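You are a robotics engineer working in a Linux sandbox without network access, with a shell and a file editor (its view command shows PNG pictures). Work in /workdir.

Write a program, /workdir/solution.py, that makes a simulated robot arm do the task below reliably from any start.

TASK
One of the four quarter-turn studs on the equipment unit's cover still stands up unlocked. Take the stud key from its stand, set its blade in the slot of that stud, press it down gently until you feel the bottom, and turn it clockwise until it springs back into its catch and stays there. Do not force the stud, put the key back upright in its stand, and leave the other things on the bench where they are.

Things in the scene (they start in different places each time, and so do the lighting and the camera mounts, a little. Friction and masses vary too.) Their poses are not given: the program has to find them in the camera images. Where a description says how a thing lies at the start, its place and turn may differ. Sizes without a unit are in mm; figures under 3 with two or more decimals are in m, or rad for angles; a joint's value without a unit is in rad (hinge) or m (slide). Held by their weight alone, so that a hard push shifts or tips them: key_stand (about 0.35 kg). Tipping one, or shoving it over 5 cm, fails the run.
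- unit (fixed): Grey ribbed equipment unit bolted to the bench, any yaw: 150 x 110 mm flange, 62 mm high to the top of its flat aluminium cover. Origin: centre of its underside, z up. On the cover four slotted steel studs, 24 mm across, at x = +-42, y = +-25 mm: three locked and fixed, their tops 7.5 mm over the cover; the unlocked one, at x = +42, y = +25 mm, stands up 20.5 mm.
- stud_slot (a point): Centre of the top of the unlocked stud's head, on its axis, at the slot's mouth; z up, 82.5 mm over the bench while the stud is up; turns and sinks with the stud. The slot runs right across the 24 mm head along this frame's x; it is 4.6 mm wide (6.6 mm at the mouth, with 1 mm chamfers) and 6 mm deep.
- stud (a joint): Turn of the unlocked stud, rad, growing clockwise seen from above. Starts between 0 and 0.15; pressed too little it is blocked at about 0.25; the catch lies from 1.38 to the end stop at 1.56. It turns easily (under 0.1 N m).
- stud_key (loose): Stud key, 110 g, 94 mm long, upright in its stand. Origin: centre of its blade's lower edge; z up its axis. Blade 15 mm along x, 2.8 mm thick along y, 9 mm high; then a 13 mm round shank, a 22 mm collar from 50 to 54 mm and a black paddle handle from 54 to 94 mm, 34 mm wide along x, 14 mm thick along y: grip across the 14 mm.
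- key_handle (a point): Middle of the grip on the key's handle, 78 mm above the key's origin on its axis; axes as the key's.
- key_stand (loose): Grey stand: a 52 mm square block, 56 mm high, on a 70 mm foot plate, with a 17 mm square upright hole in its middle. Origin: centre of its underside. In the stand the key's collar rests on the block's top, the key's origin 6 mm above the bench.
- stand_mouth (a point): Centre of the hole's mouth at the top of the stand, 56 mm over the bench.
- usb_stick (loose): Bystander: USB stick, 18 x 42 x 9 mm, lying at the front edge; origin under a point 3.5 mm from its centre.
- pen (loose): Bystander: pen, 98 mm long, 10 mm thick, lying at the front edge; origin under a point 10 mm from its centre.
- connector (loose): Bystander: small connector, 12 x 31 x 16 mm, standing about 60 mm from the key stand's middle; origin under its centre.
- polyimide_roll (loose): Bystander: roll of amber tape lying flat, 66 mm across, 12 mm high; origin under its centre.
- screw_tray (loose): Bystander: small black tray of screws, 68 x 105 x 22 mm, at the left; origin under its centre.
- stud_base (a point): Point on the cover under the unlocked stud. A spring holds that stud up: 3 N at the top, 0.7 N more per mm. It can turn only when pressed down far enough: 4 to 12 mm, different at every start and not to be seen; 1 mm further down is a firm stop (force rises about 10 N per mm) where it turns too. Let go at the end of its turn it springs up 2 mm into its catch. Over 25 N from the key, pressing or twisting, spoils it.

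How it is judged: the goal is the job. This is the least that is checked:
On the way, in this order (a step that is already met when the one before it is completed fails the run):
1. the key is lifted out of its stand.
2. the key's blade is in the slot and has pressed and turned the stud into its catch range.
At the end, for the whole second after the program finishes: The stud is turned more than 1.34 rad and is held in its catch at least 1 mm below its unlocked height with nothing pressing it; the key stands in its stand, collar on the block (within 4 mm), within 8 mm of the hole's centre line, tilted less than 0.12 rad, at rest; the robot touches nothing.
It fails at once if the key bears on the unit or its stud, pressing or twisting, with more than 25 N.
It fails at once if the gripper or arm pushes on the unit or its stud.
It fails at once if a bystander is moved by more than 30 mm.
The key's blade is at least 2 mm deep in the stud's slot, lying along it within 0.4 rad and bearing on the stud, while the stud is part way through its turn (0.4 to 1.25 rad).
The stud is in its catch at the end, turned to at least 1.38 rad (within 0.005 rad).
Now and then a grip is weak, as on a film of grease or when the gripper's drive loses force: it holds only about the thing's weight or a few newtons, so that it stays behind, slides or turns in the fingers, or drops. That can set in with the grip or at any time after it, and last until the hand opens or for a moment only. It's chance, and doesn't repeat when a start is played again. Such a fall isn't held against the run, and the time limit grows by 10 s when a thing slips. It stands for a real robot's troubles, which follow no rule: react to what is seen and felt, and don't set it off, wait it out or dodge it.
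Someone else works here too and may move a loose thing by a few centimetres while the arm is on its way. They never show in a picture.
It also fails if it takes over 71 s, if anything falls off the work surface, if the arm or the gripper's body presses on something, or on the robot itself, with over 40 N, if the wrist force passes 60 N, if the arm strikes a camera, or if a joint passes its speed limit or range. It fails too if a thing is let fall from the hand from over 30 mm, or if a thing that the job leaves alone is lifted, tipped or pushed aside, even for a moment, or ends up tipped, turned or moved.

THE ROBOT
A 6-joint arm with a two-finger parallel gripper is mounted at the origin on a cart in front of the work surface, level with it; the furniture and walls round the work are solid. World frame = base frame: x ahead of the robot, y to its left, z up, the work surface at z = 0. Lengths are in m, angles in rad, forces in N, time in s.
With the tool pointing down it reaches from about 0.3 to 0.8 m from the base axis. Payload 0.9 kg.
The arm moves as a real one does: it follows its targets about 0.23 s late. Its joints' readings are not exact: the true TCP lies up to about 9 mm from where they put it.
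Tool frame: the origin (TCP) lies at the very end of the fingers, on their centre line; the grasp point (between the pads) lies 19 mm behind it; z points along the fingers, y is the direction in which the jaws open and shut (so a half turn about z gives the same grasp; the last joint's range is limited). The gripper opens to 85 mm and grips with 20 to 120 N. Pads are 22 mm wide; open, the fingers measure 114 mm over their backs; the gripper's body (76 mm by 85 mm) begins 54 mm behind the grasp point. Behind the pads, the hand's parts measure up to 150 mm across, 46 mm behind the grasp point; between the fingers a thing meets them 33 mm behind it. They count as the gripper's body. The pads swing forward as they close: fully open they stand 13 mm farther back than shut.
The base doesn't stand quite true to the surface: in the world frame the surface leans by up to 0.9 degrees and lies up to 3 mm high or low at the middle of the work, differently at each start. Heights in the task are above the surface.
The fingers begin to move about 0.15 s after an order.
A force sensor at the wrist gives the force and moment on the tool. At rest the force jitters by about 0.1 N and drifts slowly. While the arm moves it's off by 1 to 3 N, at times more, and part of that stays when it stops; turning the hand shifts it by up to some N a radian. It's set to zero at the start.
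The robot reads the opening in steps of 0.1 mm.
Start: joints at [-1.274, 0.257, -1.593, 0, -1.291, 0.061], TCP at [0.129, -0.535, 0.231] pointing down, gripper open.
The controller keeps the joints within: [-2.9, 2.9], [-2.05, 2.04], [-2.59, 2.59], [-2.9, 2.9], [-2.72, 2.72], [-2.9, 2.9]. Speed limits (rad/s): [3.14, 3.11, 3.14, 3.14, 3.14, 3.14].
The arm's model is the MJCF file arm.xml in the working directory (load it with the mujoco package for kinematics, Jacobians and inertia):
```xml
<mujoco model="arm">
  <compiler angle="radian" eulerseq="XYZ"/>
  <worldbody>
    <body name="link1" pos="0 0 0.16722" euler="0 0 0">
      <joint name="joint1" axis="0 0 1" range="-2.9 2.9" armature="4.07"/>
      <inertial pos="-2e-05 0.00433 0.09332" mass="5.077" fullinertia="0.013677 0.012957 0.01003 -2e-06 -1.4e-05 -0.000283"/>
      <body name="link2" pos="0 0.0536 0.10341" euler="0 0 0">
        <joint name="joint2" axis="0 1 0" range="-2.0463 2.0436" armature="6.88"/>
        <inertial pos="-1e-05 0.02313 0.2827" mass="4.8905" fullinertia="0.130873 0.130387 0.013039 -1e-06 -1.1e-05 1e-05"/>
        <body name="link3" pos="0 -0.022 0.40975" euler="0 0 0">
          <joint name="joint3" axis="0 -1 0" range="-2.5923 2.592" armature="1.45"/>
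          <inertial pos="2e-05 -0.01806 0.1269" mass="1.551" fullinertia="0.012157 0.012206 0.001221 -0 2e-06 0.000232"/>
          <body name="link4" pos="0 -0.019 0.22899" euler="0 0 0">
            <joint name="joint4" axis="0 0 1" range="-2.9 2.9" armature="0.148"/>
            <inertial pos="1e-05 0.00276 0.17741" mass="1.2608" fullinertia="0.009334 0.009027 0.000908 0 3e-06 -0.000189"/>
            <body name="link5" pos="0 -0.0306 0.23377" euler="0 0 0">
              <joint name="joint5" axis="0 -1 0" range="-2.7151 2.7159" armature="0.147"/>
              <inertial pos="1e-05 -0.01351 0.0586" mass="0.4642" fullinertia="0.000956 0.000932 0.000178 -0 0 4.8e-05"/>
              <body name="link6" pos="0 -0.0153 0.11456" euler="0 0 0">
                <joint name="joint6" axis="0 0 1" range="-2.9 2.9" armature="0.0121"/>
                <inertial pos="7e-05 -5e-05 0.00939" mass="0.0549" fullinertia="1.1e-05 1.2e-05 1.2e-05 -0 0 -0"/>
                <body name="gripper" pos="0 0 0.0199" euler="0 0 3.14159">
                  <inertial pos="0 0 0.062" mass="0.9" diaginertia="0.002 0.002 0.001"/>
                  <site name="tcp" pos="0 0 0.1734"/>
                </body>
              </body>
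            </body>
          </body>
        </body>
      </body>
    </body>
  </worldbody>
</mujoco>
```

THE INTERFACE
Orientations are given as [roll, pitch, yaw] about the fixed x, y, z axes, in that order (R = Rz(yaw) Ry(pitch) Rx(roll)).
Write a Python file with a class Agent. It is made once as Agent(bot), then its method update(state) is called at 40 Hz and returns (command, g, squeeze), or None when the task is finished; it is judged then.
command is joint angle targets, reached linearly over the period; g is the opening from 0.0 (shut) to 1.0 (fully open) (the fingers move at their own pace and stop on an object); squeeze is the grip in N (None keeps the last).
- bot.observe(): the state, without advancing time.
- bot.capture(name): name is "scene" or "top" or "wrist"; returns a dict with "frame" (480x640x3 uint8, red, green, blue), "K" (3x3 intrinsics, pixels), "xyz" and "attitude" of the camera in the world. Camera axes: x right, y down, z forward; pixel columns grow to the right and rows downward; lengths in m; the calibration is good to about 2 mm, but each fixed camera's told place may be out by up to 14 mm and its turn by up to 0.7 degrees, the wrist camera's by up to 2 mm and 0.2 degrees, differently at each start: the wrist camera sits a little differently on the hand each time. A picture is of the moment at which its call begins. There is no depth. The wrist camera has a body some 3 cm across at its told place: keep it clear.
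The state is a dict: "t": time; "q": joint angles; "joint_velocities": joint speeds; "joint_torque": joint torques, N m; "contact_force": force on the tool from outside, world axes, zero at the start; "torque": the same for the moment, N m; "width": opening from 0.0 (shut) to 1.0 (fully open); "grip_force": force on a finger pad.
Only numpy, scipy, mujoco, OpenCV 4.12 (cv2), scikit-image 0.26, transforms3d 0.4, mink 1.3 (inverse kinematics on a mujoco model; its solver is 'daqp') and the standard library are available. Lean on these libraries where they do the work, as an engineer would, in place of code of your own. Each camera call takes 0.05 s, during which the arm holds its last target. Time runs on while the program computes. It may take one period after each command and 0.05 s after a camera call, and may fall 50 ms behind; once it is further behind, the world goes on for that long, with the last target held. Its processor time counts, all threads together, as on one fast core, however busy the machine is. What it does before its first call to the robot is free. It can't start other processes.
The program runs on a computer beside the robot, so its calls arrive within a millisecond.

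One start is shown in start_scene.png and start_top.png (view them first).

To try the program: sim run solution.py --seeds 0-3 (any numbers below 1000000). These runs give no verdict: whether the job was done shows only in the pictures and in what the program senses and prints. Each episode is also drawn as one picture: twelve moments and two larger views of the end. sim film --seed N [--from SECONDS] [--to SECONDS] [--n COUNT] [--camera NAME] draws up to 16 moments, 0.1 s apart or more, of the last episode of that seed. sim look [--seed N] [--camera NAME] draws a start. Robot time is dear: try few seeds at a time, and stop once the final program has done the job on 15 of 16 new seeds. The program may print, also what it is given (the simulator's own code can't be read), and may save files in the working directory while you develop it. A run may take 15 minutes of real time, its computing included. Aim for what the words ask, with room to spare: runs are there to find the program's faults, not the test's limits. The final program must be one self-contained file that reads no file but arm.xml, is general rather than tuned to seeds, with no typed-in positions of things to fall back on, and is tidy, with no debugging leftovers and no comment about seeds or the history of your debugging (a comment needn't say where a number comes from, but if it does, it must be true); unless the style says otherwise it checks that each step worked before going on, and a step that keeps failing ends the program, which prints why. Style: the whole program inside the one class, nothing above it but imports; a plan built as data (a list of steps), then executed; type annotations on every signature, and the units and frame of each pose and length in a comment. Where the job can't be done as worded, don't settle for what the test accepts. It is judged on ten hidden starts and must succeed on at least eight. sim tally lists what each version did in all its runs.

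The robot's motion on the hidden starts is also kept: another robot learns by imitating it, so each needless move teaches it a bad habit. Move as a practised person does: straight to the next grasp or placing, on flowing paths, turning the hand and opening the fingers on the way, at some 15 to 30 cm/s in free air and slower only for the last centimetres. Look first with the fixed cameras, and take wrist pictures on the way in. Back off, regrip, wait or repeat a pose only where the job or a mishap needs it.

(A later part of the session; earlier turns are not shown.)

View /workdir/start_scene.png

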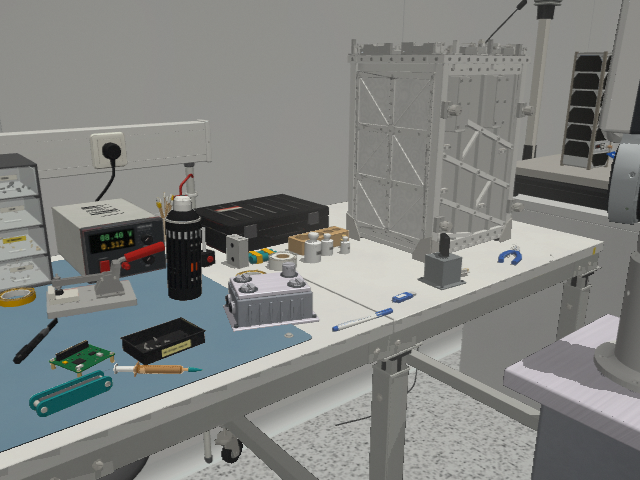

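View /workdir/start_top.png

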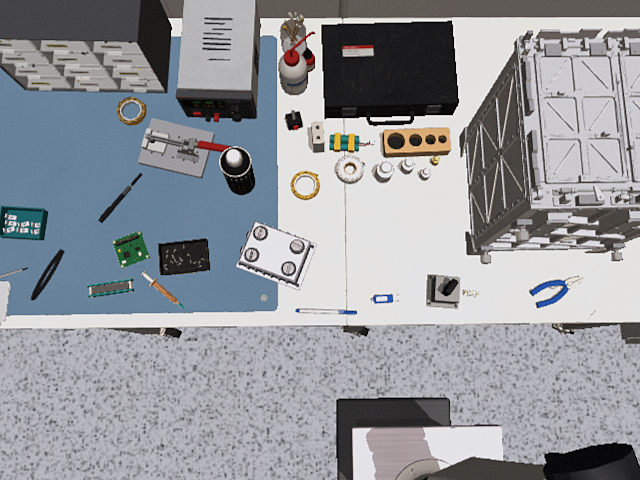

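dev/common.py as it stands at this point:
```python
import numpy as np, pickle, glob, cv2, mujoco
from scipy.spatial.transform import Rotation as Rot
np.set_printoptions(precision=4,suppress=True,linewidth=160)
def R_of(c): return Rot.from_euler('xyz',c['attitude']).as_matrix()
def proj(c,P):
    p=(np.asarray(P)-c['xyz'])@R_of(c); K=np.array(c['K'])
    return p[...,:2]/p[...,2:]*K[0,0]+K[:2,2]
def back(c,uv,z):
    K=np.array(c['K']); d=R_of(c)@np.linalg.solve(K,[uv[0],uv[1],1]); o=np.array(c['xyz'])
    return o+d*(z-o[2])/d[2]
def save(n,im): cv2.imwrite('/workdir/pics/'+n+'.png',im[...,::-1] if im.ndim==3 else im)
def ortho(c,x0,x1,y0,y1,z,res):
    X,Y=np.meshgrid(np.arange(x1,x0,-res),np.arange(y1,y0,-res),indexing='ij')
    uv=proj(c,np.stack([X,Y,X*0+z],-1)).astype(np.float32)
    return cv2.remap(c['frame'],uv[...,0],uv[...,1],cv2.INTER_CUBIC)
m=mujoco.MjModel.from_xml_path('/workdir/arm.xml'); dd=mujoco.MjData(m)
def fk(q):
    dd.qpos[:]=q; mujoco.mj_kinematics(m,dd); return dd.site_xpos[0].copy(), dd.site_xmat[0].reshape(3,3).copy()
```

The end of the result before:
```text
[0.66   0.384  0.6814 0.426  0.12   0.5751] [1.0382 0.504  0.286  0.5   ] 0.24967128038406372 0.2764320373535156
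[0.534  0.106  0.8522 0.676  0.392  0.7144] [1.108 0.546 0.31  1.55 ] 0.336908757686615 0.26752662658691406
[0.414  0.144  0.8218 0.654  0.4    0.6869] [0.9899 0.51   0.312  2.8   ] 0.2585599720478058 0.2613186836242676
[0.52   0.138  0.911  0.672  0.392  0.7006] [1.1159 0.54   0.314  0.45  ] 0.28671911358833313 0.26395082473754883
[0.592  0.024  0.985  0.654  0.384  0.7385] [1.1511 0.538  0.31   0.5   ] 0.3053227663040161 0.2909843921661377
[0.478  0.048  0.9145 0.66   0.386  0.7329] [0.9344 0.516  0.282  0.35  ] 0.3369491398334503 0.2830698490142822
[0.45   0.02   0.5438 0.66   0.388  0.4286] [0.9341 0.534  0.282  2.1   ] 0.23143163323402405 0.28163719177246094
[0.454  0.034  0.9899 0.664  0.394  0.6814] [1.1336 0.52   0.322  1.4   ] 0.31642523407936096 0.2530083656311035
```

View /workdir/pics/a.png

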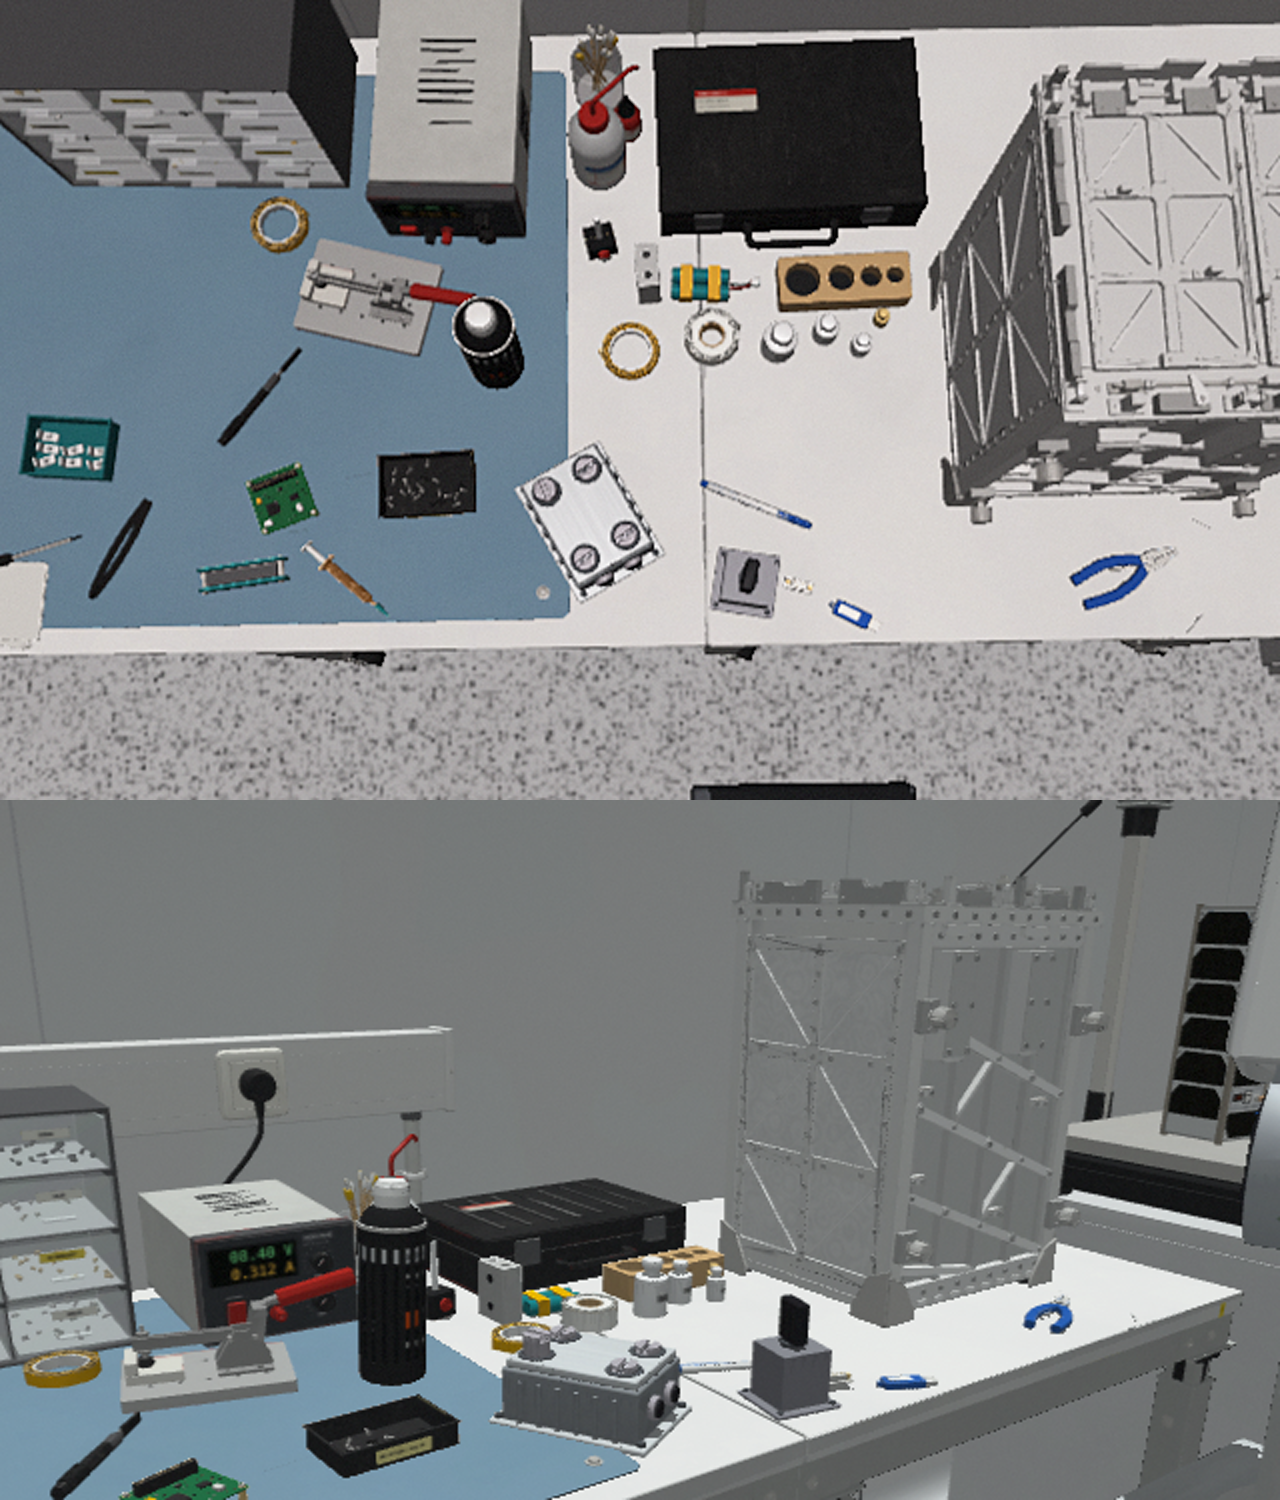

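```bash
cd /workdir/dev; cat > v3.py <<'E'
from common import *
G=[pickle.load(open(f,'rb')) for f in sorted(glob.glob('/workdir/data/g*'))]
g=G[0]
def tri(a,b):
    A=np.zeros((3,3));B=np.zeros(3)
    for c,uv in((g['top'],np.array(a)/2),(g['scene'],(np.array(b)-[0,800])/2)):
        d=back(c,uv,0)-c['xyz']; d/=np.linalg.norm(d); P=np.eye(3)-np.outer(d,d); A+=P;B+=P@c['xyz']
    return np.linalg.solve(A,B)
print('bottle top',tri((481,315),(391,1182)))
print('knob low',tri((981,520),(920,1250)),'knob hi',tri((1048,478),(945,1015)),'knob2',tri((1244,514),(1070,1217)),'top corner',tri((1062,418),(922,905)), 'foot',tri((950,505),(885,1324)))
E
python v3.py
cat > explore.py <<'E'
import numpy as np, pickle, time, cv2, mujoco, mink
from scipy.spatial.transform import Rotation as Rot
class Agent:
    def __init__(s, bot):
        s.bot=bot; s.m=mujoco.MjModel.from_xml_path('arm.xml'); s.cfg=mink.Configuration(s.m)
        s.task=mink.FrameTask('tcp','site',1.0,0.3)
        s.gen=s.run(); s.log=[]; s.shots=[]; s.g=1.0
    def ik(s,p):
        R=Rot.from_euler('xyz',[np.pi,0,p[3]]).as_matrix()
        s.task.set_target(mink.SE3.from_rotation_and_translation(mink.SO3.from_matrix(R),p[:3]))
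        for _ in range(3): s.cfg.integrate_inplace(mink.solve_ik(s.cfg,[s.task],1.0,'daqp',1e-8),1.0)
        return s.cfg.q.copy()
    def ref(s,t):
        p=s.p0.copy()
        for t0,T,d in s.moves:
            u=np.clip((t-t0)/T,0,1); p+=d*u**3*(10-15*u+6*u*u)
        return p
    def go(s,p,T,delay=0):
        s.moves.append((s.st['t']+delay,T,np.array(p)-s.ref(1e9)))
    def wait(s,T):
        t=s.st['t']
        while s.st['t']<t+T-1e-6: yield
    def shot(s,n='wrist'):
        st=s.bot.observe(); c=s.bot.capture(n); c['st']=st; c['name']=n; s.shots.append(c); return c
    def detect(s,c):
        RES=.002
        X,Y=np.meshgrid(np.arange(.36,.64,RES),np.arange(-.08,.42,RES),indexing='ij')
        def orth(z):
            p=(np.stack([X,Y,X*0+z],-1)-c['xyz'])@Rot.from_euler('xyz',c['attitude']).as_matrix();K=np.array(c['K'])
            uv=(p[...,:2]/p[...,2:]*K[0,0]+K[:2,2]).astype(np.float32)
            return np.log(cv2.remap(cv2.cvtColor(c['frame'],cv2.COLOR_RGB2GRAY),uv[...,0],uv[...,1],cv2.INTER_LINEAR).astype(np.float32)+20)
        def ring(im,a,b):
            n=int(b/RES)+1; r=np.hypot(*np.mgrid[-n:n+1,-n:n+1])*RES
            k=((r>=a)&(r<=b)).astype(np.float32); return cv2.filter2D(im,-1,k/k.sum())
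        top=ring(orth(.056),.017,.024)
        sc=np.minimum(ring(orth(0.01),.052,.062)-top, top-ring(orth(.09),0,.006)); sc[Y>.22]=-9
        i=np.unravel_index(sc.argmax(),sc.shape)
        o=orth(.066); rim=ring(o,.012,.016)
        r=np.minimum(ring(o,.018,.021)-rim,ring(o,0,.009)-rim+.1); best=[]
        for a in np.arange(0,np.pi,.05):
            R=np.array([[np.cos(a),-np.sin(a)],[np.sin(a),np.cos(a)]])
            L=[np.roll(r,-np.round(R@[sx*.042,sy*.025]/RES).astype(int),(0,1)) for sx in(-1,1) for sy in(-1,1)]
            u=np.mean(L,0)+np.min(L,0); k=np.unravel_index(u.argmax(),u.shape); best.append((u[k],X[k],Y[k],a))
        return (X[i],Y[i]),max(best)[1:]
    def run(s):
        s.cfg.update(s.st['q']); T=s.cfg.get_transform_frame_to_world('tcp','site'); R=T.rotation().as_matrix()
        s.p0=np.r_[T.translation(),np.arctan2(R[1,0],R[0,0])]; s.moves=[]
        s.shot('scene'); k,u=s.detect(s.shot('top')); print(k,u); yield
        s.go([.33,-.15,.25,-.3],2.2); s.go([k[0],k[1],.2,0],2.0,1.3)
        yield from s.wait(2.2)
        for i in range(4):
            s.shot(); yield from s.wait(.35)
        s.shot(); s.g=.5
        s.go([k[0],k[1],.125,0],.8); yield from s.wait(.6); s.shot(); yield from s.wait(.8); s.shot()
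        s.g=.17
        s.go([k[0],k[1],.18,0],.6); yield from s.wait(.4)
        a=(u[2]+np.pi/2)%np.pi-np.pi/2
        p=np.array(u[:2])+np.array([[np.cos(a),-np.sin(a)],[np.sin(a),np.cos(a)]])@[.042,.025]
        s.go([p[0],p[1],.18,a],1.4); yield from s.wait(.6)
        for i in range(3):
            s.shot(); yield from s.wait(.4)
        s.go([p[0],p[1],.15,a],.5); yield from s.wait(1); s.shot()
        p2=np.array(u[:2])*2-p
        s.go([p2[0],p2[1],.15,a],.9); yield from s.wait(1.3); s.shot()
        s.moves.append((s.st['t'],1e-3,np.array([0,0,.002,0]))); yield from s.wait(.8)
        s.go(s.ref(1e9)+[0,0,0,-1.5],1.5); yield from s.wait(2.0); s.shot()
    def update(s, st):
        s.st=st
        try: next(s.gen)
        except StopIteration:
            pickle.dump((s.log,s.shots),open(f'/workdir/data/e{time.time_ns()}.pkl','wb')); return None
        t=s.bot.observe()['t']; p=s.ref(t+.025); q=s.ik(p); s.log.append(dict(st,ref=p,cmd=q,tc=t,g=s.g))
        return q,s.g,60
E
cd ..; sim run dev/explore.py --seeds 0-1
```

```text
bottle top [0.6929 0.3894 0.1874]
knob low [ 0.4952 -0.1274  0.0903] knob hi [ 0.4918 -0.1261  0.3366] knob2 [ 0.4983 -0.4051  0.0896] top corner [ 0.5191 -0.1083  0.4414] foot [ 0.5262 -0.1164 -0.0004]
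seed 0: ran (13.77 s)
  peaks (forces smoothed over 0.04 s; joint_speed as a share of its limit): {'wrist_N': 1.07, 'joint_speed': 0.52}
  printed:
    (np.float64(0.5200000000000001), np.float64(0.13800000000000018)) (np.float64(0.5400000000000001), np.float64(0.31400000000000033), np.float64(0.45))
seed 1: ran (13.82 s, 0.05 s of it while the program computed)
  peaks (forces smoothed over 0.04 s; joint_speed as a share of its limit): {'wrist_N': 1.06, 'joint_speed': 0.52}
  printed:
    (np.float64(0.41200000000000003), np.float64(0.14400000000000018)) (np.float64(0.5100000000000001), np.float64(0.31200000000000033), np.float64(2.8000000000000003))
seed 0 drawn, picture: /workdir/pics/film_10_0.png
seed 1 drawn, picture: /workdir/pics/film_10_1.png
2 run
```

```bash
cd /workdir/dev; cat > v4.py <<'E'
from common import *
for n,f in enumerate(sorted(glob.glob('/workdir/data/e*'))):
    log,sh=pickle.load(open(f,'rb'))
    W=[c['frame'] for c in sh if c['name']=='wrist']
    print(len(W))
    W=W[1:]
    save('ab'[n],np.vstack([np.hstack(W[i:i+3]) for i in range(0,12,3)]))
    t=np.array([l['t'] for l in log]); P=np.array([fk(l['q'])[0] for l in log]); ref=np.array([l['ref'] for l in log])
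    if n==0:
      for l,p in list(zip(log,P))[::1]:
        if 3.7<l['t']<5.6 or 9.4<l['t']<11.2: print('%.3f %.3f'%(l['t'],l['tc']),(l['ref'][:3]*1e3).round(2),(p*1e3).round(2),l['contact_force'].round(2),l['torque'].round(3),l['g'],round(l['width'],3))
E
python v4.py
```

View /workdir/pics/a.png

View /workdir/pics/film_10_0.png

```text
13
3.725 3.775 [412.   144.   199.47] [411.61 142.72 200.29] [ 1.79  5.87 -0.63] [ 0.045 -0.014  0.1  ] 0.5 1.0
3.800 3.800 [412.  144.  198.8] [411.78 143.16 200.21] [ 1.66  5.95 -0.51] [ 0.042 -0.011  0.099] 0.5 1.0
3.825 3.825 [412.   144.   197.77] [411.82 143.27 200.19] [ 1.46  5.95 -0.75] [ 0.046 -0.007  0.099] 0.5 1.0
3.850 3.850 [412.   144.   196.34] [411.86 143.37 200.14] [ 1.5   6.08 -0.54] [ 0.043 -0.006  0.101] 0.5 1.0
3.875 3.875 [412.  144.  194.5] [411.91 143.47 200.05] [ 1.21  6.08 -0.49] [ 0.035 -0.002  0.095] 0.5 1.0
3.900 3.900 [412.   144.   192.24] [412.01 143.57 199.93] [ 0.96  5.83 -0.04] [ 0.048 -0.01   0.097] 0.5 1.0
3.925 3.925 [412.   144.   189.56] [412.18 143.7  199.77] [ 1.15  5.62 -0.24] [ 0.035 -0.011  0.1  ] 0.5 1.0
3.950 3.950 [412.  144.  186.5] [412.45 143.87 199.56] [ 0.93  5.49 -0.71] [ 0.035 -0.005  0.104] 0.5 0.973
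3.975 3.975 [412.   144.   183.08] [412.84 144.09 199.28] [ 0.69  5.69 -0.48] [ 0.033 -0.     0.095] 0.5 0.935
4.000 4.000 [412.   144.   179.36] [413.36 144.35 198.9 ] [ 0.95  5.77 -0.31] [ 0.036 -0.004  0.102] 0.5 0.897
4.025 4.025 [412.   144.   175.38] [413.93 144.64 198.32] [0.55 5.79 0.36] [ 0.042 -0.024  0.094] 0.5 0.857
4.050 4.050 [412.  144.  171.2] [414.34 144.85 197.29] [1.76 6.3  0.87] [ 0.045 -0.032  0.092] 0.5 0.818
4.075 4.075 [412.   144.   166.88] [414.5  144.95 195.77] [1.58 6.35 0.42] [ 0.043 -0.027  0.101] 0.5 0.776
4.100 4.100 [412.  144.  162.5] [414.47 144.96 193.78] [1.33 5.83 0.35] [ 0.041 -0.018  0.098] 0.5 0.733
4.125 4.125 [412.   144.   158.12] [414.32 144.92 191.38] [1.35 5.11 0.72] [ 0.033 -0.02   0.096] 0.5 0.692
4.150 4.150 [412.  144.  153.8] [414.11 144.84 188.65] [1.8  5.32 1.  ] [ 0.032 -0.021  0.098] 0.5 0.649
4.175 4.175 [412.   144.   149.62] [413.89 144.76 185.64] [1.7  5.49 0.66] [ 0.031 -0.013  0.1  ] 0.5 0.604
4.200 4.200 [412.   144.   145.64] [413.69 144.69 182.4 ] [1.19 4.97 0.41] [ 0.033 -0.011  0.089] 0.5 0.559
4.225 4.225 [412.   144.   141.92] [413.51 144.62 178.97] [ 1.99  5.11 -0.42] [ 0.039 -0.018  0.098] 0.5 0.516
4.250 4.250 [412.  144.  138.5] [413.34 144.56 175.4 ] [ 1.33  4.6  -0.21] [ 0.035 -0.007  0.094] 0.5 0.503
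4.275 4.275 [412.   144.   135.44] [413.23 144.51 171.77] [2.46 5.78 0.07] [ 0.035 -0.017  0.096] 0.5 0.501
4.300 4.300 [412.   144.   132.76] [413.15 144.48 168.1 ] [ 2.41  5.63 -0.09] [ 0.032 -0.013  0.097] 0.5 0.501
4.325 4.375 [412.   144.   127.23] [413.11 144.47 164.43] [1.47 5.51 0.1 ] [ 0.036 -0.015  0.097] 0.5 0.499
4.400 4.400 [412.  144.  126.2] [412.93 144.39 153.86] [1.41 5.91 1.  ] [ 0.038 -0.019  0.096] 0.5 0.499
4.425 4.425 [412.   144.   125.53] [412.82 144.34 150.69] [1.46 4.41 0.77] [ 0.03  -0.01   0.095] 0.5 0.499
4.450 4.450 [412.   144.   125.17] [412.75 144.31 147.67] [1.26 5.35 0.37] [ 0.035 -0.015  0.097] 0.5 0.499
4.475 4.475 [412.   144.   125.02] [412.69 144.28 144.81] [1.55 5.53 0.07] [ 0.04  -0.018  0.089] 0.5 0.499
4.500 4.500 [412. 144. 125.] [412.61 144.25 142.13] [1.78 5.98 0.55] [ 0.034 -0.019  0.1  ] 0.5 0.499
4.525 4.525 [412. 144. 125.] [412.51 144.2  139.68] [ 2.77  6.12 -0.18] [ 0.044 -0.011  0.102] 0.5 0.499
4.550 4.550 [412. 144. 125.] [412.4  144.15 137.48] [2.69 5.97 0.34] [ 0.049 -0.021  0.108] 0.5 0.499
4.575 4.575 [412. 144. 125.] [412.3  144.11 135.54] [2.41 5.49 0.46] [ 0.035 -0.02   0.098] 0.5 0.499
4.600 4.600 [412. 144. 125.] [412.22 144.08 133.87] [2.   5.2  0.38] [ 0.032 -0.011  0.095] 0.5 0.499
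4.625 4.625 [412. 144. 125.] [412.17 144.05 132.46] [ 2.34  5.31 -0.07] [ 0.04  -0.012  0.093] 0.5 0.499
4.650 4.650 [412. 144. 125.] [412.15 144.04 131.27] [2.04 4.97 0.02] [ 0.039 -0.015  0.097] 0.5 0.499
4.675 4.675 [412. 144. 125.] [412.15 144.04 130.29] [ 1.7   5.14 -0.48] [ 0.032 -0.014  0.1  ] 0.5 0.499
4.700 4.700 [412. 144. 125.] [412.16 144.05 129.48] [ 1.71  5.12 -0.62] [ 0.039 -0.017  0.1  ] 0.5 0.499
4.725 4.725 [412. 144. 125.] [412.17 144.05 128.81] [1.68 5.63 0.04] [ 0.038 -0.015  0.097] 0.5 0.499
4.750 4.750 [412. 144. 125.] [412.19 144.06 128.26] [1.85 5.91 0.28] [ 0.039 -0.022  0.107] 0.5 0.499
4.775 4.775 [412. 144. 125.] [412.21 144.07 127.79] [1.64 5.72 0.37] [ 0.036 -0.017  0.095] 0.5 0.499
4.800 4.800 [412. 144. 125.] [412.22 144.07 127.41] [1.82 5.9  0.32] [ 0.041 -0.022  0.098] 0.5 0.499
4.825 4.825 [412. 144. 125.] [412.23 144.08 127.08] [1.8  5.94 0.06] [ 0.035 -0.021  0.1  ] 0.5 0.499
4.850 4.850 [412. 144. 125.] [412.23 144.08 126.8 ] [2.   5.6  0.44] [ 0.03  -0.029  0.093] 0.5 0.499
4.875 4.875 [412. 144. 125.] [412.23 144.08 126.57] [1.89 5.56 0.52] [ 0.038 -0.026  0.097] 0.5 0.499
4.900 4.900 [412. 144. 125.] [412.23 144.08 126.36] [1.51 5.54 0.46] [ 0.04  -0.024  0.096] 0.5 0.499
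4.925 4.925 [412. 144. 125.] [412.22 144.08 126.18] [1.4  5.48 0.06] [ 0.038 -0.021  0.095] 0.5 0.499
4.950 4.950 [412. 144. 125.] [412.21 144.07 126.03] [1.49 5.11 0.1 ] [ 0.036 -0.013  0.095] 0.5 0.499
4.975 4.975 [412. 144. 125.] [412.2  144.07 125.89] [1.53 5.16 0.26] [ 0.034 -0.018  0.098] 0.5 0.499
5.000 5.000 [412. 144. 125.] [412.19 144.06 125.77] [1.34 5.06 0.29] [ 0.031 -0.018  0.084] 0.5 0.499
5.025 5.025 [412. 144. 125.] [412.18 144.05 125.68] [1.58 5.31 0.23] [ 0.034 -0.023  0.094] 0.5 0.499
5.050 5.050 [412. 144. 125.] [412.16 144.05 125.59] [1.39 5.46 0.28] [ 0.035 -0.017  0.094] 0.5 0.499
5.075 5.075 [412. 144. 125.] [412.15 144.04 125.51] [1.45 5.54 0.18] [ 0.036 -0.016  0.097] 0.5 0.499
5.100 5.100 [412. 144. 125.] [412.14 144.04 125.44] [1.61 5.75 0.03] [ 0.03  -0.022  0.091] 0.5 0.499
5.125 5.175 [412.   144.   125.88] [412.12 144.03 125.38] [1.72 5.5  0.5 ] [ 0.039 -0.023  0.104] 0.17 0.499
5.200 5.200 [412.   144.   126.95] [412.09 144.02 125.25] [1.62 5.75 0.37] [ 0.038 -0.029  0.103] 0.17 0.499
5.225 5.225 [412.   144.   128.55] [412.08 144.01 125.22] [1.64 5.75 0.44] [ 0.038 -0.016  0.103] 0.17 0.499
5.250 5.250 [412.   144.   130.69] [412.08 144.02 125.23] [1.55 5.75 0.31] [ 0.043 -0.028  0.101] 0.17 0.499
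5.275 5.275 [412.   144.   133.37] [412.08 144.01 125.22] [1.82 5.78 0.56] [ 0.037 -0.029  0.109] 0.17 0.499
5.300 5.300 [412.   144.   136.54] [412.08 144.01 125.23] [1.72 5.68 0.43] [ 0.037 -0.032  0.101] 0.17 0.499
5.325 5.325 [412.   144.   140.14] [412.08 144.01 125.22] [1.6  5.68 0.56] [ 0.034 -0.025  0.102] 0.17 0.499
5.350 5.350 [412.   144.   144.06] [411.98 143.97 125.23] [2.13 5.53 0.36] [ 0.055 -0.063  0.101] 0.17 0.472
5.375 5.375 [412.   144.   148.22] [411.42 143.72 125.25] [ 1.78  5.64 -0.95] [ 0.048 -0.048  0.1  ] 0.17 0.43
5.400 5.400 [412.  144.  152.5] [410.54 143.34 125.52] [ 1.35  5.05 -0.92] [ 0.041 -0.026  0.09 ] 0.17 0.387
5.425 5.425 [412.   144.   156.78] [409.74 142.99 126.32] [ 1.07  5.13 -1.79] [0.022 0.006 0.093] 0.17 0.344
5.450 5.450 [412.   144.   160.94] [409.3  142.8  127.76] [ 1.36  5.24 -1.46] [0.031 0.007 0.09 ] 0.17 0.301
5.475 5.475 [412.   144.   164.86] [409.22 142.76 129.86] [ 1.24  5.44 -1.29] [0.042 0.001 0.101] 0.17 0.256
5.500 5.500 [412.   144.   168.46] [409.42 142.85 132.52] [ 1.23  4.86 -0.84] [ 0.037 -0.003  0.095] 0.17 0.213
5.525 5.525 [412.01 144.01 171.63] [409.77 143.   135.62] [2.1  5.48 0.1 ] [ 0.04  -0.016  0.095] 0.17 0.179
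5.550 5.550 [412.06 144.08 174.31] [410.2  143.19 139.03] [2.43 5.3  0.1 ] [ 0.048 -0.012  0.095] 0.17 0.172
5.575 5.575 [412.21 144.25 176.45] [410.63 143.38 142.63] [ 2.6   5.69 -0.23] [ 0.04  -0.022  0.093] 0.17 0.17
9.425 9.425 [462.05 302.51 150.  ] [465.72 303.48 149.69] [ 1.65  4.2  -0.29] [ 0.035 -0.007  0.074] 0.17 0.17
9.450 9.450 [462.05 302.51 150.  ] [465.14 303.31 149.67] [ 1.79  4.17 -0.02] [ 0.026 -0.012  0.067] 0.17 0.17
9.475 9.475 [462.05 302.51 150.  ] [464.66 303.17 149.64] [ 1.94  3.9  -0.13] [ 0.028 -0.007  0.08 ] 0.17 0.17
9.500 9.500 [462.05 302.51 150.  ] [464.26 303.04 149.61] [ 2.06  4.02 -0.2 ] [ 0.025 -0.012  0.075] 0.17 0.17
9.525 9.525 [462.05 302.51 150.  ] [463.92 302.93 149.59] [ 1.73  4.2  -0.06] [ 0.035 -0.013  0.074] 0.17 0.17
9.550 9.550 [462.05 302.51 150.  ] [463.63 302.84 149.58] [2.15 4.58 0.2 ] [ 0.037 -0.016  0.084] 0.17 0.17
9.575 9.575 [462.05 302.51 150.  ] [463.39 302.76 149.58] [2.1  4.62 0.48] [ 0.031 -0.018  0.08 ] 0.17 0.17
9.600 9.600 [462.05 302.51 150.  ] [463.19 302.7  149.58] [1.99 4.57 0.32] [ 0.029 -0.014  0.083] 0.17 0.17
9.625 9.675 [462.05 302.51 152.  ] [463.02 302.65 149.59] [2.01 4.14 0.48] [ 0.033 -0.019  0.081] 0.17 0.17
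9.700 9.700 [462.05 302.51 152.  ] [462.65 302.56 149.66] [2.21 4.34 0.34] [ 0.034 -0.018  0.082] 0.17 0.17
9.725 9.725 [462.05 302.51 152.  ] [462.56 302.53 149.7 ] [2.22 4.13 0.09] [ 0.027 -0.017  0.085] 0.17 0.17
9.750 9.750 [462.05 302.51 152.  ] [462.51 302.54 149.8 ] [1.93 4.35 0.52] [ 0.025 -0.021  0.08 ] 0.17 0.17
9.775 9.775 [462.05 302.51 152.  ] [462.51 302.57 149.96] [1.54 4.18 0.47] [ 0.029 -0.018  0.073] 0.17 0.17
9.800 9.800 [462.05 302.51 152.  ] [462.53 302.62 150.15] [1.57 3.94 0.67] [ 0.03  -0.019  0.076] 0.17 0.17
9.825 9.825 [462.05 302.51 152.  ] [462.55 302.67 150.34] [1.87 4.22 0.28] [ 0.035 -0.014  0.07 ] 0.17 0.17
9.850 9.850 [462.05 302.51 152.  ] [462.57 302.71 150.54] [1.64 4.05 0.24] [ 0.029 -0.02   0.074] 0.17 0.17
9.875 9.875 [462.05 302.51 152.  ] [462.59 302.75 150.72] [1.7  4.14 0.08] [ 0.037 -0.012  0.071] 0.17 0.17
9.900 9.900 [462.05 302.51 152.  ] [462.61 302.79 150.88] [ 1.52  4.1  -0.15] [ 0.031 -0.015  0.071] 0.17 0.17
9.925 9.925 [462.05 302.51 152.  ] [462.62 302.82 151.01] [ 1.48  4.19 -0.14] [ 0.033 -0.012  0.073] 0.17 0.17
9.950 9.950 [462.05 302.51 152.  ] [462.64 302.85 151.13] [ 1.54  4.04 -0.32] [ 0.035 -0.016  0.068] 0.17 0.17
9.975 9.975 [462.05 302.51 152.  ] [462.64 302.88 151.23] [ 1.59  4.11 -0.38] [ 0.033 -0.006  0.069] 0.17 0.17
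10.000 10.000 [462.05 302.51 152.  ] [462.65 302.89 151.31] [ 1.79  4.1  -0.4 ] [ 0.037 -0.015  0.068] 0.17 0.17
10.025 10.025 [462.05 302.51 152.  ] [462.64 302.9  151.38] [ 1.83  4.07 -0.26] [ 0.04  -0.019  0.077] 0.17 0.17
10.050 10.050 [462.05 302.51 152.  ] [462.54 302.83 151.42] [2.16 4.22 0.17] [ 0.031 -0.013  0.074] 0.17 0.17
10.075 10.075 [462.05 302.51 152.  ] [462.43 302.76 151.47] [ 2.12  3.92 -0.05] [ 0.03  -0.018  0.072] 0.17 0.17
10.100 10.100 [462.05 302.51 152.  ] [462.34 302.7  151.5 ] [ 2.03  4.04 -0.22] [ 0.028 -0.012  0.069] 0.17 0.17
10.125 10.125 [462.05 302.51 152.  ] [462.27 302.66 151.53] [1.97 4.07 0.26] [ 0.027 -0.014  0.072] 0.17 0.17
10.150 10.150 [462.05 302.51 152.  ] [462.21 302.62 151.55] [2.09 4.01 0.22] [ 0.037 -0.02   0.069] 0.17 0.17
10.175 10.175 [462.05 302.51 152.  ] [462.16 302.59 151.57] [2.14 4.09 0.2 ] [ 0.027 -0.016  0.077] 0.17 0.17
10.200 10.200 [462.05 302.51 152.  ] [462.11 302.56 151.59] [2.33 3.97 0.16] [ 0.033 -0.022  0.073] 0.17 0.17
10.225 10.225 [462.05 302.51 152.  ] [462.07 302.53 151.6 ] [ 2.21  3.89 -0.13] [ 0.035 -0.015  0.067] 0.17 0.17
10.250 10.250 [462.05 302.51 152.  ] [462.04 302.5  151.61] [ 2.16  3.89 -0.07] [ 0.036 -0.017  0.071] 0.17 0.17
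10.275 10.275 [462.05 302.51 152.  ] [462.01 302.49 151.62] [ 2.16  3.8  -0.22] [ 0.031 -0.01   0.077] 0.17 0.17
10.300 10.300 [462.05 302.51 152.  ] [461.97 302.47 151.63] [ 2.26  3.89 -0.12] [ 0.029 -0.014  0.074] 0.17 0.17
10.325 10.325 [462.05 302.51 152.  ] [461.95 302.45 151.64] [2.17 3.88 0.07] [ 0.03  -0.022  0.079] 0.17 0.17
10.350 10.350 [462.05 302.51 152.  ] [461.93 302.43 151.64] [2.02 3.82 0.04] [ 0.032 -0.02   0.067] 0.17 0.17
10.375 10.375 [462.05 302.51 152.  ] [461.91 302.42 151.65] [ 2.19  4.04 -0.03] [ 0.029 -0.02   0.075] 0.17 0.17
10.400 10.400 [462.05 302.51 152.  ] [461.89 302.41 151.66] [ 2.22  4.1  -0.06] [ 0.028 -0.023  0.075] 0.17 0.17
10.425 10.425 [462.05 302.51 152.  ] [461.87 302.4  151.66] [2.15 4.06 0.11] [ 0.03  -0.02   0.076] 0.17 0.17
10.450 10.450 [462.05 302.51 152.  ] [461.86 302.39 151.67] [2.21 4.15 0.13] [ 0.032 -0.023  0.072] 0.17 0.17
10.475 10.475 [462.05 302.51 152.  ] [461.85 302.38 151.67] [ 2.21  4.03 -0.05] [ 0.029 -0.025  0.08 ] 0.17 0.17
10.500 10.500 [462.05 302.51 152.  ] [461.84 302.37 151.68] [2.18 4.07 0.1 ] [ 0.034 -0.018  0.076] 0.17 0.17
10.525 10.525 [462.05 302.51 152.  ] [461.83 302.37 151.68] [1.99 4.06 0.03] [ 0.03  -0.02   0.071] 0.17 0.17
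10.550 10.550 [462.05 302.51 152.  ] [461.82 302.36 151.68] [ 2.28  4.07 -0.04] [ 0.037 -0.019  0.08 ] 0.17 0.17
10.575 10.575 [462.05 302.51 152.  ] [461.81 302.36 151.69] [ 2.09  4.08 -0.1 ] [ 0.027 -0.017  0.073] 0.17 0.17
10.600 10.600 [462.05 302.51 152.  ] [461.81 302.35 151.69] [ 2.53  4.07 -0.16] [ 0.037 -0.016  0.084] 0.17 0.17
10.625 10.625 [462.05 302.51 152.  ] [461.8  302.35 151.69] [ 2.54  3.9  -0.45] [ 0.034 -0.02   0.082] 0.17 0.17
10.650 10.650 [462.05 302.51 152.  ] [461.79 302.34 151.69] [ 2.2   4.07 -0.13] [ 0.032 -0.02   0.081] 0.17 0.17
10.675 10.675 [462.05 302.51 152.  ] [461.79 302.34 151.69] [ 1.89  3.84 -0.11] [ 0.036 -0.019  0.075] 0.17 0.17
10.700 10.700 [462.05 302.51 152.  ] [461.79 302.34 151.69] [2.   3.95 0.09] [ 0.036 -0.017  0.076] 0.17 0.17
10.725 10.725 [462.05 302.51 152.  ] [461.78 302.33 151.69] [ 2.08  3.8  -0.31] [ 0.024 -0.027  0.069] 0.17 0.17
10.750 10.750 [462.05 302.51 152.  ] [461.78 302.33 151.69] [ 2.14  4.09 -0.34] [ 0.035 -0.013  0.071] 0.17 0.17
10.775 10.775 [462.05 302.51 152.  ] [461.77 302.33 151.7 ] [1.57 4.36 0.08] [ 0.028 -0.025  0.075] 0.17 0.17
10.800 10.800 [462.05 302.51 152.  ] [461.77 302.33 151.7 ] [ 1.7   4.46 -0.13] [ 0.035 -0.021  0.073] 0.17 0.17
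10.825 10.825 [462.05 302.51 152.  ] [461.77 302.33 151.7 ] [1.69 4.89 0.19] [ 0.027 -0.016  0.078] 0.17 0.17
10.850 10.850 [462.05 302.51 152.  ] [461.77 302.33 151.7 ] [1.49 4.77 0.45] [ 0.034 -0.021  0.079] 0.17 0.17
10.875 10.875 [462.05 302.51 152.  ] [461.77 302.33 151.7 ] [1.89 3.87 0.13] [ 0.035 -0.016  0.074] 0.17 0.17
10.900 10.900 [462.05 302.51 152.  ] [461.77 302.33 151.7 ] [2.02 4.06 0.47] [ 0.033 -0.017  0.073] 0.17 0.17
10.925 10.925 [462.05 302.51 152.  ] [461.77 302.33 151.7 ] [ 2.22  3.54 -0.16] [ 0.035 -0.005  0.067] 0.17 0.17
10.950 10.950 [462.05 302.51 152.  ] [461.77 302.33 151.7 ] [2.23 4.28 0.83] [ 0.029 -0.011  0.067] 0.17 0.17
10.975 10.975 [462.05 302.51 152.  ] [461.78 302.33 151.7 ] [2.5  3.43 0.88] [ 0.028 -0.026  0.07 ] 0.17 0.17
11.000 11.000 [462.05 302.51 152.  ] [461.77 302.33 151.7 ] [1.99 2.5  0.1 ] [ 0.035 -0.017  0.064] 0.17 0.17
11.025 11.025 [462.05 302.51 152.  ] [461.77 302.33 151.7 ] [1.06 2.93 0.13] [ 0.032 -0.018  0.063] 0.17 0.17
11.050 11.050 [462.05 302.51 152.  ] [461.77 302.33 151.7 ] [1.1  3.06 0.97] [ 0.033 -0.017  0.06 ] 0.17 0.17
11.075 11.075 [462.05 302.51 152.  ] [461.77 302.33 151.7 ] [0.77 3.19 1.28] [ 0.029 -0.017  0.054] 0.17 0.17
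11.100 11.100 [462.05 302.51 152.  ] [461.77 302.33 151.7 ] [1.39 2.77 0.15] [ 0.034 -0.011  0.055] 0.17 0.17
11.125 11.125 [462.05 302.51 152.  ] [461.78 302.33 151.7 ] [ 2.05  2.78 -0.46] [ 0.025 -0.012  0.05 ] 0.17 0.17
11.150 11.150 [462.05 302.51 152.  ] [461.77 302.33 151.7 ] [ 2.39  2.4  -0.42] [ 0.019 -0.021  0.051] 0.17 0.17
11.175 11.175 [462.05 302.51 152.  ] [461.77 302.33 151.7 ] [1.18 2.33 0.43] [ 0.016 -0.021  0.053] 0.17 0.17
13
```

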